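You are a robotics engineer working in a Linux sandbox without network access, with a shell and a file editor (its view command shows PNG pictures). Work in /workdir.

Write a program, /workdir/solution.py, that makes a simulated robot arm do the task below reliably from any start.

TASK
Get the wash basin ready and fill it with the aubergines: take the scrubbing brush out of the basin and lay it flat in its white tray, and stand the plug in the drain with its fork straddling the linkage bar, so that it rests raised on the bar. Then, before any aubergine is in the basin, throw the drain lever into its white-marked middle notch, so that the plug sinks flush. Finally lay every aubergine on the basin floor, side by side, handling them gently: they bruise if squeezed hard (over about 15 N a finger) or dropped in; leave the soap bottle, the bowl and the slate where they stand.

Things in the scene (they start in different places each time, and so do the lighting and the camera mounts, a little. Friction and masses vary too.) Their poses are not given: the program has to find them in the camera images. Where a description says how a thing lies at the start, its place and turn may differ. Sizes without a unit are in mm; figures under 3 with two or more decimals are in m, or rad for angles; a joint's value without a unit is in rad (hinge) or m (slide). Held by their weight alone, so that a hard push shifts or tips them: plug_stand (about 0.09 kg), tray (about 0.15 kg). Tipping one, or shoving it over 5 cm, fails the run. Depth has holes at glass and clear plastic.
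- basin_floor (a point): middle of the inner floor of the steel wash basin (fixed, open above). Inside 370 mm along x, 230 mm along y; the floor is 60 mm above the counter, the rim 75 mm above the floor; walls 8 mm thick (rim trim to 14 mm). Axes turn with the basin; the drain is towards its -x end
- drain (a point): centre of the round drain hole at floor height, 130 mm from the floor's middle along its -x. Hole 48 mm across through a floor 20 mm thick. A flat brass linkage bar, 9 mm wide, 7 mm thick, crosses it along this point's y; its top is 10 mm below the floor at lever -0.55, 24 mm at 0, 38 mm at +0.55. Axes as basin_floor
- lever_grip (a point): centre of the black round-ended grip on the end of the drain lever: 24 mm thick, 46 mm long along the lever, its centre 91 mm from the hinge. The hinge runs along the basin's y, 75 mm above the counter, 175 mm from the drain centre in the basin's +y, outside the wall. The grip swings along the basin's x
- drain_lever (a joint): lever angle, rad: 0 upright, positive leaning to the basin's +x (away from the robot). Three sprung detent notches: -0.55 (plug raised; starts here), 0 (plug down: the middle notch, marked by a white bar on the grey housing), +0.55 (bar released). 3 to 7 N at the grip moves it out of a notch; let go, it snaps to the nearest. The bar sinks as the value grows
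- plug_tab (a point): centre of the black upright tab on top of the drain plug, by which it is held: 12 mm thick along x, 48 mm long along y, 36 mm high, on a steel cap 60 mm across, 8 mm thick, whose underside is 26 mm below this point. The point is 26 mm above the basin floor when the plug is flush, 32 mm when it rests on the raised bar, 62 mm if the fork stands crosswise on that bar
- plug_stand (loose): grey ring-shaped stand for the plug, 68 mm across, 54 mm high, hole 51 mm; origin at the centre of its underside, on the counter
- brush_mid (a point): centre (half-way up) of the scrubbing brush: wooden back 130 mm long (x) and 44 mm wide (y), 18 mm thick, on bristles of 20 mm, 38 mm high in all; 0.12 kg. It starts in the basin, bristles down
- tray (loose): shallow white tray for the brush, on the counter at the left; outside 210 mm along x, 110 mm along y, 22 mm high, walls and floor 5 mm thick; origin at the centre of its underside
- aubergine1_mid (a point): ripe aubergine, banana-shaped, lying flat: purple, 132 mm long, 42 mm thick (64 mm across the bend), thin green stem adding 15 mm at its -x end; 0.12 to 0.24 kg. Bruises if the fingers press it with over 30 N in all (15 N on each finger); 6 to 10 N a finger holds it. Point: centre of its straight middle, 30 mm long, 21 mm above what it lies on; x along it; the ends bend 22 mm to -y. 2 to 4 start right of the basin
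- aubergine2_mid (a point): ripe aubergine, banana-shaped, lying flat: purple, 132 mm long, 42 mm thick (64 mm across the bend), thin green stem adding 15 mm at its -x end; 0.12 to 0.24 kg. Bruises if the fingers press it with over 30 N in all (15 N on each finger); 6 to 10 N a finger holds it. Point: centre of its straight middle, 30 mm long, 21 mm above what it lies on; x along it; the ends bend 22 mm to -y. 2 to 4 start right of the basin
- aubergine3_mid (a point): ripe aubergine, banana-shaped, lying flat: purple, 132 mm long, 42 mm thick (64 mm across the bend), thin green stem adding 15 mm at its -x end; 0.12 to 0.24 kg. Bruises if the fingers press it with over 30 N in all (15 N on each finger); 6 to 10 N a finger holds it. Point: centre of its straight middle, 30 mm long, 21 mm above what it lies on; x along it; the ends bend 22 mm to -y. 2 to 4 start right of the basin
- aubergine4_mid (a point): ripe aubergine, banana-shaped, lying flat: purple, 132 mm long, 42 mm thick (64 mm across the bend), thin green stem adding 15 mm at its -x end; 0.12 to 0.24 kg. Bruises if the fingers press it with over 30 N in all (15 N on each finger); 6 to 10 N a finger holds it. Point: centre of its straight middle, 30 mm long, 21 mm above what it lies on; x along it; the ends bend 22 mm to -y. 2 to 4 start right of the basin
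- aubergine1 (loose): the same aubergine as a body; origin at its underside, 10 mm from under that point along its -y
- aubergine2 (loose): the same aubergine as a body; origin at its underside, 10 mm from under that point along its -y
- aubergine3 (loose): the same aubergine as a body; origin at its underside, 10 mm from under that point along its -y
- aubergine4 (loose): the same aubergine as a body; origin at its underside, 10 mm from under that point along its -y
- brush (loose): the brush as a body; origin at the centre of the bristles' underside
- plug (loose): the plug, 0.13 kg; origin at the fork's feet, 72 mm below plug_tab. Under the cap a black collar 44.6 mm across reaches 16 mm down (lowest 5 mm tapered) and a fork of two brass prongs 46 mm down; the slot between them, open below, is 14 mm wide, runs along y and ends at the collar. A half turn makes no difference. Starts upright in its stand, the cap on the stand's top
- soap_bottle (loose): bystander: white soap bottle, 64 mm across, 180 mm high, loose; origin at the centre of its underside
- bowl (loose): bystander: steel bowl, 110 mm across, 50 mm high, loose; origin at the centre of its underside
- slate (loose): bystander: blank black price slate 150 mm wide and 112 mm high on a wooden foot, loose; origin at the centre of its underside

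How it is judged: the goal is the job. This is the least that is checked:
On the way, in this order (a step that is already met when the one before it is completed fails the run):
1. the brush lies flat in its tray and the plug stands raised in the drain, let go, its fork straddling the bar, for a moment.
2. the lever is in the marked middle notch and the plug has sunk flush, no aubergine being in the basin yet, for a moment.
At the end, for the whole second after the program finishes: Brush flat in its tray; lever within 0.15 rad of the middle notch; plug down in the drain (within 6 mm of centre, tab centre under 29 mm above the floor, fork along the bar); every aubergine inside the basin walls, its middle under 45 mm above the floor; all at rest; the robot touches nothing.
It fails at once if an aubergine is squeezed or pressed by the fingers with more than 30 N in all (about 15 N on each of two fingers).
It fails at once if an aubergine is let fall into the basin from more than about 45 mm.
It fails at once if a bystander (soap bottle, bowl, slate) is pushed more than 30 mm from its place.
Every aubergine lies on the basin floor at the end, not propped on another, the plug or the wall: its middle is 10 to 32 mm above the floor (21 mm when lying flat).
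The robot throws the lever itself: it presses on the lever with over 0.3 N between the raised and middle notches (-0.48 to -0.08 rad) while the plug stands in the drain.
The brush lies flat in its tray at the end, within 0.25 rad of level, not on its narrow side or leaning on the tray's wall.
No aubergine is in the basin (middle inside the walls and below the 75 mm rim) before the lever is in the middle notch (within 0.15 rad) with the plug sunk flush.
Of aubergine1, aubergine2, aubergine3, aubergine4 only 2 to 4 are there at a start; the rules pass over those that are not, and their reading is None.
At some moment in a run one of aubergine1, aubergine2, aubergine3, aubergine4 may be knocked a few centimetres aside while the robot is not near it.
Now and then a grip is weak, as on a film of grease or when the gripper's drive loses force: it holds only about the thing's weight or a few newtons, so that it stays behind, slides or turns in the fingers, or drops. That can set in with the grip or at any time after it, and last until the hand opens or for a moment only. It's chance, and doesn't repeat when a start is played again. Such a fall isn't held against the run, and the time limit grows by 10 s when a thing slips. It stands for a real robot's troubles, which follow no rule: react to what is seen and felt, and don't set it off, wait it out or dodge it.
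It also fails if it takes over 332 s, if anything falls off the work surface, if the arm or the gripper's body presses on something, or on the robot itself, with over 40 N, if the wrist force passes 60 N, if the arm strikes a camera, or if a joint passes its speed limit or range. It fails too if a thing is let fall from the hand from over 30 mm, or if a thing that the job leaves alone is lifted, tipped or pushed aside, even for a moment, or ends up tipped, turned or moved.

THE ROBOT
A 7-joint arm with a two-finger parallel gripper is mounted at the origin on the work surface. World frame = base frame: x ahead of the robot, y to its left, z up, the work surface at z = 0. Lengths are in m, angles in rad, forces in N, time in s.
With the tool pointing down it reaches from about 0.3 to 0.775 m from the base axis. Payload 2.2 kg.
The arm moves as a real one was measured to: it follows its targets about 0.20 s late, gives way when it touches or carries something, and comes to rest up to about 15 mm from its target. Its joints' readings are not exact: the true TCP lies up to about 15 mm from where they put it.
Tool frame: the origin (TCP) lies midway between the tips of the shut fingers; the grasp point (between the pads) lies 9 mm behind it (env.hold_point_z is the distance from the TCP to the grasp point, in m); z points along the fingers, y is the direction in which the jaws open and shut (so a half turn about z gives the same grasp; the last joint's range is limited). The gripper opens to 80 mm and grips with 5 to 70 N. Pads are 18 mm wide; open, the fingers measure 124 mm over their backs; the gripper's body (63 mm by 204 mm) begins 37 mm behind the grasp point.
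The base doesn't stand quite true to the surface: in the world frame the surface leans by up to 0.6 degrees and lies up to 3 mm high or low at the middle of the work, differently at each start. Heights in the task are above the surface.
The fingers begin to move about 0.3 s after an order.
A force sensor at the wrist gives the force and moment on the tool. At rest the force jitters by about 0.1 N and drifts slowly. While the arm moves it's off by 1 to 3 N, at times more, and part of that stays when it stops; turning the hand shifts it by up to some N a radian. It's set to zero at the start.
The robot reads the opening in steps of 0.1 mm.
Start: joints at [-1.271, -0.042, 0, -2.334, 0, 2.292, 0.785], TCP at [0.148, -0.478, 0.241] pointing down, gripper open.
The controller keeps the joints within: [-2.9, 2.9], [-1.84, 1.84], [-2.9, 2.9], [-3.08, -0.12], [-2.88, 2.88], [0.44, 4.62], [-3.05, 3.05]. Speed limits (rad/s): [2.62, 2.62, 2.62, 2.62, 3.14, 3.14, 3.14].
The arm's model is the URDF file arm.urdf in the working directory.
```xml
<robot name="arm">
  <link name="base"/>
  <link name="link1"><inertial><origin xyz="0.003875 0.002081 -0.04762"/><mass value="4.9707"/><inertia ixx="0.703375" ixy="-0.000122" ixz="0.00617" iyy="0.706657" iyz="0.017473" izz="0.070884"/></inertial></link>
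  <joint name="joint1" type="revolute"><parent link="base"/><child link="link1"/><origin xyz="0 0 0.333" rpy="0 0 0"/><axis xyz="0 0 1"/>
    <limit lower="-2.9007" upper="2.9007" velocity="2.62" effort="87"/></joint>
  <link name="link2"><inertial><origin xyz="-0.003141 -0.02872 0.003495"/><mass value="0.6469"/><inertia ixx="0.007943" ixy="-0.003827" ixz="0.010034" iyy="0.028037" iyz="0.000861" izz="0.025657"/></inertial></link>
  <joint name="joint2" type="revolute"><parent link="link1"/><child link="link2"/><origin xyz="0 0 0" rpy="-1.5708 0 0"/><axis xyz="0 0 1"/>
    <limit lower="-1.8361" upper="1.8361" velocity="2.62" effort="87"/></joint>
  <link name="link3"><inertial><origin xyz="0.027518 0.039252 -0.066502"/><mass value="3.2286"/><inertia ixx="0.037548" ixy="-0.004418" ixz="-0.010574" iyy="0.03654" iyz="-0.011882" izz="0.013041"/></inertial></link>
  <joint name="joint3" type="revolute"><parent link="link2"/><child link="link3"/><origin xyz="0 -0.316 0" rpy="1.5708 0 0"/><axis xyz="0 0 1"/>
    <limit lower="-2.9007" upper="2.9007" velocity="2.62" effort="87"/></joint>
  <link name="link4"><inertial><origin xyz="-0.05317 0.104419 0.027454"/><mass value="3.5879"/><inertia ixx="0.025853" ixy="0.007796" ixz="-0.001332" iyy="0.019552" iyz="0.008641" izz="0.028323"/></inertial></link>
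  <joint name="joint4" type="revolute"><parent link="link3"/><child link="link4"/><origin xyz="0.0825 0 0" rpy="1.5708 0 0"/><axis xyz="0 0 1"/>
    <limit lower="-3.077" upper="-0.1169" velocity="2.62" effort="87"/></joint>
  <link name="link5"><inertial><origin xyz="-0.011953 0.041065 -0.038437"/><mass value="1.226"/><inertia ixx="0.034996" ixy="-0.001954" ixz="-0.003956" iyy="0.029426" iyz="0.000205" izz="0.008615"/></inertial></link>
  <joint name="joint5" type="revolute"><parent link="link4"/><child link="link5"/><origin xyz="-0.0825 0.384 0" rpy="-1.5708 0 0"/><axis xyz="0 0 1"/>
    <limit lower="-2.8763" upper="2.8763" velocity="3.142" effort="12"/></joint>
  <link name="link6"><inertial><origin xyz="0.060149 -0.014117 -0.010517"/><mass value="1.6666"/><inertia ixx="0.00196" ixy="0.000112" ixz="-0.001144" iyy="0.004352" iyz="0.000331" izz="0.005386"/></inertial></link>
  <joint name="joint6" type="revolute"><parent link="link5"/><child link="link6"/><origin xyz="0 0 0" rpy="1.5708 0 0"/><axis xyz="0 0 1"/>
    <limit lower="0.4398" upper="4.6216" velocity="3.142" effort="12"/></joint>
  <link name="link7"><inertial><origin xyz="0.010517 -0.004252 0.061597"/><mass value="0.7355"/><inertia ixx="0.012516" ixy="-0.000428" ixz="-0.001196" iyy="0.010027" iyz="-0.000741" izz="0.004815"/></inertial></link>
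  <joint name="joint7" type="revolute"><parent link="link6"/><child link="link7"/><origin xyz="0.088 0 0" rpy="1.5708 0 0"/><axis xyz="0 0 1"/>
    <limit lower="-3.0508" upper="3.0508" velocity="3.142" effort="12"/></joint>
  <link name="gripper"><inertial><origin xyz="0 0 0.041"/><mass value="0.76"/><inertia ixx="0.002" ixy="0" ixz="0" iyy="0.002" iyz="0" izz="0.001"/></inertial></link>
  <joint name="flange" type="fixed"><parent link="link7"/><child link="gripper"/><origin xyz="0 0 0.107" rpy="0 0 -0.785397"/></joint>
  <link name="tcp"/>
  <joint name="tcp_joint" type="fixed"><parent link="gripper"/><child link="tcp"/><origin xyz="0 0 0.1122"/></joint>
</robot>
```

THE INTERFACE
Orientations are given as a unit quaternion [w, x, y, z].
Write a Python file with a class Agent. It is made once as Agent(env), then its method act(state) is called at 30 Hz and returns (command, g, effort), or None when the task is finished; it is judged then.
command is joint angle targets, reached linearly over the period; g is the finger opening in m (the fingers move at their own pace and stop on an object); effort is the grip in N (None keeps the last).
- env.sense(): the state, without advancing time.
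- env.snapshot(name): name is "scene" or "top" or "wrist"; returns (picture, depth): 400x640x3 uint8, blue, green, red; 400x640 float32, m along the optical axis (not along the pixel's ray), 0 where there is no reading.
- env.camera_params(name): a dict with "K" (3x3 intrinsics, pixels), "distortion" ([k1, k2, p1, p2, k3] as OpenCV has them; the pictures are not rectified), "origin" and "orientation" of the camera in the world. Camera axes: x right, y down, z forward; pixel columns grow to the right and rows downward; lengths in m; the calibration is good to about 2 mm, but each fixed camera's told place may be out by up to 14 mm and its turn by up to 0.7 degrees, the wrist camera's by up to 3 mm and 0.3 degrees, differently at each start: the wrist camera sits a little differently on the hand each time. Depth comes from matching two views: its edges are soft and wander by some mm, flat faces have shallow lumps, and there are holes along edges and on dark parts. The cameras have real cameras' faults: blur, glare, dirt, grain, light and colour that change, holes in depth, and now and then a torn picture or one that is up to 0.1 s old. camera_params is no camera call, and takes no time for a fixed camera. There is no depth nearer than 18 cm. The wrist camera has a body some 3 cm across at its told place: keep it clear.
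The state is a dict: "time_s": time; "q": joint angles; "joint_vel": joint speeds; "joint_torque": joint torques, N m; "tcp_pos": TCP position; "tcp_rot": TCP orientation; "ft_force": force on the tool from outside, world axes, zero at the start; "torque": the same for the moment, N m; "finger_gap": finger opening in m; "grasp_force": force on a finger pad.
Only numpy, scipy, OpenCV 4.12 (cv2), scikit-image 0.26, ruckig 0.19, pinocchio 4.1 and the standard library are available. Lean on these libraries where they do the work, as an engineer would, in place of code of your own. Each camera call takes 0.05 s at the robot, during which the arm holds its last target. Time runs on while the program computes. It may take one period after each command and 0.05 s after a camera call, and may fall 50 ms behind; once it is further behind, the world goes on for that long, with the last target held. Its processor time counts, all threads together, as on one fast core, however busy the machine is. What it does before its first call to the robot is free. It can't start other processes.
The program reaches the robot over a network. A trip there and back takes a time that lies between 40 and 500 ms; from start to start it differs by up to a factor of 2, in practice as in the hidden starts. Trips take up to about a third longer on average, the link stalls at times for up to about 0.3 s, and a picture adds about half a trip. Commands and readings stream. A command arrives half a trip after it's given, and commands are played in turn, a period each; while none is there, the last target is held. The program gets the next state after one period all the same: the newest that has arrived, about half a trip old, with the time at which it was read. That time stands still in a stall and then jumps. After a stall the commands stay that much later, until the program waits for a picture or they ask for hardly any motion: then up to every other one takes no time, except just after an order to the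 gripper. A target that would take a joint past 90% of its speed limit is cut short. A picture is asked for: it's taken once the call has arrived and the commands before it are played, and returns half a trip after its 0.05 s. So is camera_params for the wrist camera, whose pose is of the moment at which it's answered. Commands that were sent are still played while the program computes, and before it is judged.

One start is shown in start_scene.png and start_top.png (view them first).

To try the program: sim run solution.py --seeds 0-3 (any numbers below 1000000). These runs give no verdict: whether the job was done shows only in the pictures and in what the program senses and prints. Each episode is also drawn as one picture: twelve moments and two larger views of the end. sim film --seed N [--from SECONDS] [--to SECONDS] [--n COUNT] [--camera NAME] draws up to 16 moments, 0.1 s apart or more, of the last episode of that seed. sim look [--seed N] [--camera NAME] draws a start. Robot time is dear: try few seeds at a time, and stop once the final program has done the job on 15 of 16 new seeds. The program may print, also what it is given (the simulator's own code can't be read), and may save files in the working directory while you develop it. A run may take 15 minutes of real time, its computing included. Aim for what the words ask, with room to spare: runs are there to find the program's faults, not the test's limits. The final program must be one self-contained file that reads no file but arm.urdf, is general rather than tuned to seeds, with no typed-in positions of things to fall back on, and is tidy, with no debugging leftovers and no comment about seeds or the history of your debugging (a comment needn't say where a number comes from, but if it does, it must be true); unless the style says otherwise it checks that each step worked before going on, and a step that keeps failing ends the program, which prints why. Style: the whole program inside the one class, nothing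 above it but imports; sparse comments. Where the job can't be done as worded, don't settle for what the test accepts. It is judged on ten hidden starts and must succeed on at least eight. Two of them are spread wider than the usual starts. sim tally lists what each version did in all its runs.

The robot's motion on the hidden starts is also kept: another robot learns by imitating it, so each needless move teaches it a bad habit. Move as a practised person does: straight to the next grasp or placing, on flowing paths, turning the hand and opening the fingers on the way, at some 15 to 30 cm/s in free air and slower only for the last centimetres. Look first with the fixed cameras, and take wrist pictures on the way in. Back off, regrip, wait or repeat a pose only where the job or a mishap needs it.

View /workdir/start_scene.png

View /workdir/start_top.png

```bash
cd /workdir; ls -la; sim --help; sim run --help; sim look --help; sim film --help; nproc; python3 -V; python3 -c "import matplotlib"
```

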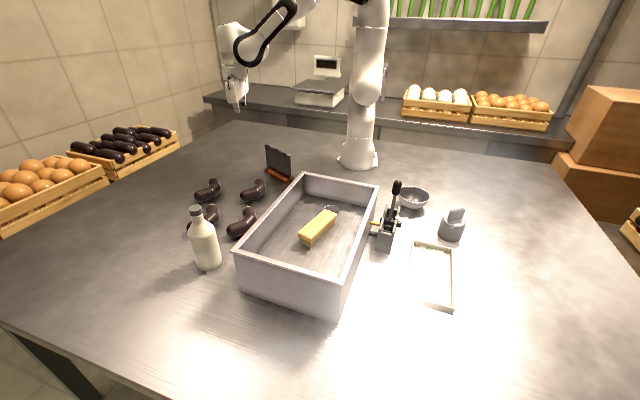

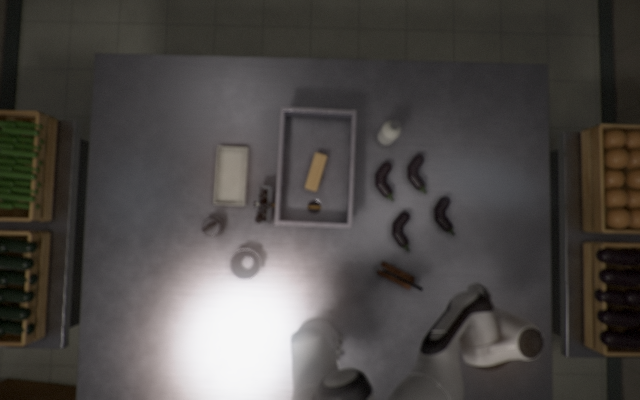

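```text
total 596
drwxr-xr-x  3 agent agent   4096 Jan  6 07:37 .
drwxr-xr-x 23 root  root    4096 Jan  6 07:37 ..
-rw-r--r--  1 agent agent   3568 Jan  1  1970 arm.urdf
drwxr-xr-x  2 agent agent   4096 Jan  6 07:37 pics
-rw-r--r--  1 agent agent 314051 Jan  1  1970 start_scene.png
-rw-r--r--  1 agent agent 277973 Jan  1  1970 start_top.png
usage: sim [-h] {run,look,film,tally} ...

positional arguments:
  {run,look,film,tally}

options:
  -h, --help            show this help message and exit
usage: sim run [-h] [--seeds SEEDS] [--film] program

positional arguments:
  program

options:
  -h, --help     show this help message and exit
  --seeds SEEDS
  --film
usage: sim look [-h] [--seed SEED] [--camera CAMERA]

options:
  -h, --help       show this help message and exit
  --seed SEED
  --camera CAMERA
usage: sim film [-h] [--seed SEED] [--from START] [--to STOP] [--n N]
                [--camera CAMERA]

options:
  -h, --help       show this help message and exit
  --seed SEED
  --from START
  --to STOP
  --n N
  --camera CAMERA
4
Python 3.13.15
Traceback (most recent call last):
  File "<string>", line 1, in <module>
    import matplotlib
ModuleNotFoundError: No module named 'matplotlib'
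```

```bash
cd /workdir; mkdir -p d; cat > cap.py <<'E'
import numpy as np, pickle, time, os
class Agent:
    def __init__(s, env):
        s.env=env
        print([a for a in dir(env) if not a.startswith('_')], env.hold_point_z)
    def act(s, st):
        print(st)
        out={'st':st}
        for n in ['top','scene','wrist','top','scene']:
            t=s.env.sense()['time_s']
            im,d=s.env.snapshot(n); p=s.env.camera_params(n)
            out.setdefault(n,[]).append((im,d,p)); print(n,t,s.env.sense()['time_s'],p)
        k=len(os.listdir('d'))
        pickle.dump(out,open(f'd/cap{int(time.time()*1000)%10**8}.pkl','wb'))
        return None
E
time sim run cap.py --seeds 0-1; ls -la d pics; sim tally
```

```text
seed 0: ran (2.13 s)
  peaks (forces smoothed over 0.04 s; joint_speed as a share of its limit): {'wrist_N': 0.09, 'joint_speed': 0.0}
  printed:
    ['PlanningError', 'camera_params', 'hold_point_z', 'sense', 'snapshot'] 0.0088
    {'time_s': 0.0, 'q': array([-1.27110604e+00, -4.13601073e-02,  1.11756742e-04, -2.33463805e+00,
           -5.10566398e-08,  2.29230109e+00,  7.85411455e-01]), 'joint_vel': array([-0.00085484,  0.00042476, -0.00086657, -0.0003731 ,  0.00010537,
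            0.00217037,  0.00038968]), 'joint_torque': array([ -0.05235158, -26.79639942,  -0.0683662 ,  20.78499354,
             0.47092426,   2.28410671,   0.07645749]), 'tcp_pos': array([ 0.14759608, -0.4774744 ,  0.24082456]), 'tcp_rot': array([-2.88041409e-04,  8.04772299e-01, -5.93583446e-01, -3.94459167e-04]), 'ft_force': array([0., 0., 0.]), 'torque': array([-0.00433637, -0.00280493, -0.00652259]), 'grasp_force': 0.0, 'finger_gap': 0.080456}
    top 0.0 0.1167 {'K': array([[384.21666667,   0.        , 321.66666667],
           [  0.        , 384.09444444, 199.23888889],
           [  0.        ,   0.        ,   1.        ]]), 'distortion': array([ 7.630e-03, -4.988e-02, -9.000e-05, -4.700e-04,  3.309e-02]), 'origin': array([ 0.39948696, -0.01909605,  1.39561971]), 'orientation': array([-0.02660987,  0.70851961, -0.70485828,  0.02160273])}
    scene 0.1167 0.2583 {'K': array([[280.59259259,   0.        , 319.5       ],
           [  0.        , 280.59259259, 199.5       ],
           [  0.        ,   0.        ,   1.        ]]), 'distortion': array([ 0.003 , -0.0001,  0.    ,  0.    ,  0.    ]), 'origin': array([1.15223269, 0.16201139, 0.56334568]), 'orientation': array([-0.29784693,  0.52795859,  0.70023494, -0.37711796])}
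    wrist 0.2583 0.4917 {'K': array([[391.36,   0.  , 322.73],
           [  0.  , 390.91, 199.64],
           [  0.  ,   0.  ,   1.  ]]), 'distortion': array([-5.458e-02,  6.029e-02,  8.000e-05,  9.400e-04, -1.958e-02]), 'origin': array([ 0.16459554, -0.5459329 ,  0.33337328]), 'orientation': array([-0.02477944, -0.14744177,  0.97505056,  0.16408323])}
    top 0.4917 0.625 {'K': array([[384.21666667,   0.        , 321.66666667],
           [  0.        , 384.09444444, 199.23888889],
           [  0.        ,   0.        ,   1.        ]]), 'distortion': array([ 7.630e-03, -4.988e-02, -9.000e-05, -4.700e-04,  3.309e-02]), 'origin': array([ 0.39948696, -0.01909605,  1.39561971]), 'orientation': array([-0.02660987,  0.70851961, -0.70485828,  0.02160273])}
    scene 0.625 0.8 {'K': array([[280.59259259,   0.        , 319.5       ],
           [  0.        , 280.59259259, 199.5       ],
           [  0.        ,   0.        ,   1.        ]]), 'distortion': array([ 0.003 , -0.0001,  0.    ,  0.    ,  0.    ]), 'origin': array([1.15223269, 0.16201139, 0.56334568]), 'orientation': array([-0.29784693,  0.52795859,  0.70023494, -0.37711796])}
seed 1: ran (2.18 s)
  peaks (forces smoothed over 0.04 s; joint_speed as a share of its limit): {'wrist_N': 0.06, 'joint_speed': 0.0}
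  printed:
    ['PlanningError', 'camera_params', 'hold_point_z', 'sense', 'snapshot'] 0.0088
    {'time_s': 0.0, 'q': array([-1.27109862e+00, -4.13571825e-02,  1.01432417e-04, -2.33464697e+00,
            2.04795116e-06,  2.29231969e+00,  7.85396830e-01]), 'joint_vel': array([-0.00069499,  0.0006337 ,  0.00113372,  0.00143649,  0.00023559,
            0.00091621,  0.00069075]), 'joint_torque': array([  0.21118713, -26.85912428,   0.20450774,  20.76203654,
             0.47763674,   2.28267386,   0.07623526]), 'tcp_pos': array([ 0.14759499, -0.47747489,  0.24082089]), 'tcp_rot': array([-2.86844492e-04,  8.04775373e-01, -5.93579282e-01, -3.91142415e-04]), 'ft_force': array([0., 0., 0.]), 'torque': array([ 0.00643656, -0.01472655,  0.004357  ]), 'grasp_force': 0.0, 'finger_gap': 0.080456}
    top 0.0 0.1167 {'K': array([[384.21666667,   0.        , 321.66666667],
           [  0.        , 384.09444444, 199.23888889],
           [  0.        ,   0.        ,   1.        ]]), 'distortion': array([ 7.630e-03, -4.988e-02, -9.000e-05, -4.700e-04,  3.309e-02]), 'origin': array([0.4000405 , 0.01311697, 1.36912265]), 'orientation': array([-0.01642689,  0.71212264, -0.70128876,  0.0283826 ])}
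    scene 0.1167 0.2667 {'K': array([[280.59259259,   0.        , 319.5       ],
           [  0.        , 280.59259259, 199.5       ],
           [  0.        ,   0.        ,   1.        ]]), 'distortion': array([ 0.003 , -0.0001,  0.    ,  0.    ,  0.    ]), 'origin': array([1.14429735, 0.18853074, 0.54693689]), 'orientation': array([-0.27295168,  0.52536374,  0.71031697, -0.38071003])}
    wrist 0.2667 0.5083 {'K': array([[391.36,   0.  , 322.73],
           [  0.  , 390.91, 199.64],
           [  0.  ,   0.  ,   1.  ]]), 'distortion': array([-5.458e-02,  6.029e-02,  8.000e-05,  9.400e-04, -1.958e-02]), 'origin': array([ 0.16459405, -0.5459328 ,  0.3333775 ]), 'orientation': array([-0.02477936, -0.14744178,  0.97505065,  0.16408269])}
    top 0.5083 0.6833 {'K': array([[384.21666667,   0.        , 321.66666667],
           [  0.        , 384.09444444, 199.23888889],
           [  0.        ,   0.        ,   1.        ]]), 'distortion': array([ 7.630e-03, -4.988e-02, -9.000e-05, -4.700e-04,  3.309e-02]), 'origin': array([0.4000405 , 0.01311697, 1.36912265]), 'orientation': array([-0.01642689,  0.71212264, -0.70128876,  0.0283826 ])}
    scene 0.6833 0.8417 {'K': array([[280.59259259,   0.        , 319.5       ],
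           [  0.        , 280.59259259, 199.5       ],
           [  0.        ,   0.        ,   1.        ]]), 'distortion': array([ 0.003 , -0.0001,  0.    ,  0.    ,  0.    ]), 'origin': array([1.14429735, 0.18853074, 0.54693689]), 'orientation': array([-0.27295168,  0.52536374,  0.71031697, -0.38071003])}
2 run
d:
total 17520
drwxr-xr-x 2 agent agent    4096 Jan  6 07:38 .
drwxr-xr-x 4 agent agent    4096 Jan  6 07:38 ..
-rw-r--r-- 1 agent agent 8962872 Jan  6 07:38 cap21108590.pkl
-rw-r--r-- 1 agent agent 8962872 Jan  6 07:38 cap21108608.pkl

pics:
total 8
drwxr-xr-x 2 agent agent 4096 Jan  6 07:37 .
drwxr-xr-x 4 agent agent 4096 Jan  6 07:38 ..
version 1, cap.py: 2 runs, on seeds 0-1; peak wrist force 0 N, highest fall 0 mm, largest shift of a thing to be left alone 0 mm
The program as it stands hasn't run.

real	0m6.577s
user	0m0.024s
sys	0m0.007s
```

```bash
cd /workdir; sed -i 's/print(st)/pass/; s/; print(n,t.*$//; s/^        print(\[a.*//' cap.py; sim run cap.py --seeds 2-11 | grep seed; 
cat > u.py <<'E'
import numpy as np, cv2, pickle, glob
from scipy.spatial.transform import Rotation as Rot
def RM(q): return Rot.from_quat([q[1],q[2],q[3],q[0]]).as_matrix()
def cloud(d,p):
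    u,v=np.meshgrid(np.arange(640),np.arange(400))
    n=cv2.undistortPoints(np.stack([u,v],-1).reshape(-1,1,2).astype(np.float32),p['K'],p['distortion']).reshape(400,640,2)
    r=np.concatenate([n,np.ones((400,640,1))],-1)
    return (r*d[...,None])@RM(p['orientation']).T+p['origin']
def hcol(z,valid,lo=-.01,hi=.16):
    c=cv2.applyColorMap((np.clip((z-lo)/(hi-lo),0,1)*255).astype(np.uint8),cv2.COLORMAP_TURBO); c[~valid]=0; return c
E
cat > v1.py <<'E'
from u import *
fs=sorted(glob.glob('d/cap*.pkl'))
T=[];S=[]
for f in fs:
    o=pickle.load(open(f,'rb'))
    T.append(cv2.resize(o['top'][0][0][70:330,150:500],None,fx=1.4,fy=1.4)); S.append(cv2.resize(o['scene'][0][0][100:360,150:500],None,fx=1.4,fy=1.4))
cv2.imwrite('t.png',np.vstack([np.hstack(T[i:i+4]) for i in (0,4,8)]))
cv2.imwrite('s.png',np.vstack([np.hstack(S[i:i+4]) for i in (0,4,8)]))
o=pickle.load(open(fs[0],'rb'));R=[]
for n in ['top','scene','wrist']:
    im,d,p=o[n][0];P=cloud(d,p); R.append(np.hstack([im,hcol(P[...,2],d>0)]))
cv2.imwrite('a.png',cv2.resize(np.vstack(R),None,fx=1.4,fy=1.4))
E
python3 v1.py
```

View /workdir/t.png

View /workdir/s.png

View /workdir/a.png

```text
seed 2: ran (2.06 s)
seed 3: ran (2.19 s)
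seed 4: ran (1.98 s)
seed 5: ran (2.1 s)
seed 6: ran (2.2 s)
seed 7: ran (2.08 s)
seed 8: ran (2.16 s)
seed 9: ran (2.15 s)
seed 10: ran (1.97 s)
seed 11: ran (1.94 s)
```

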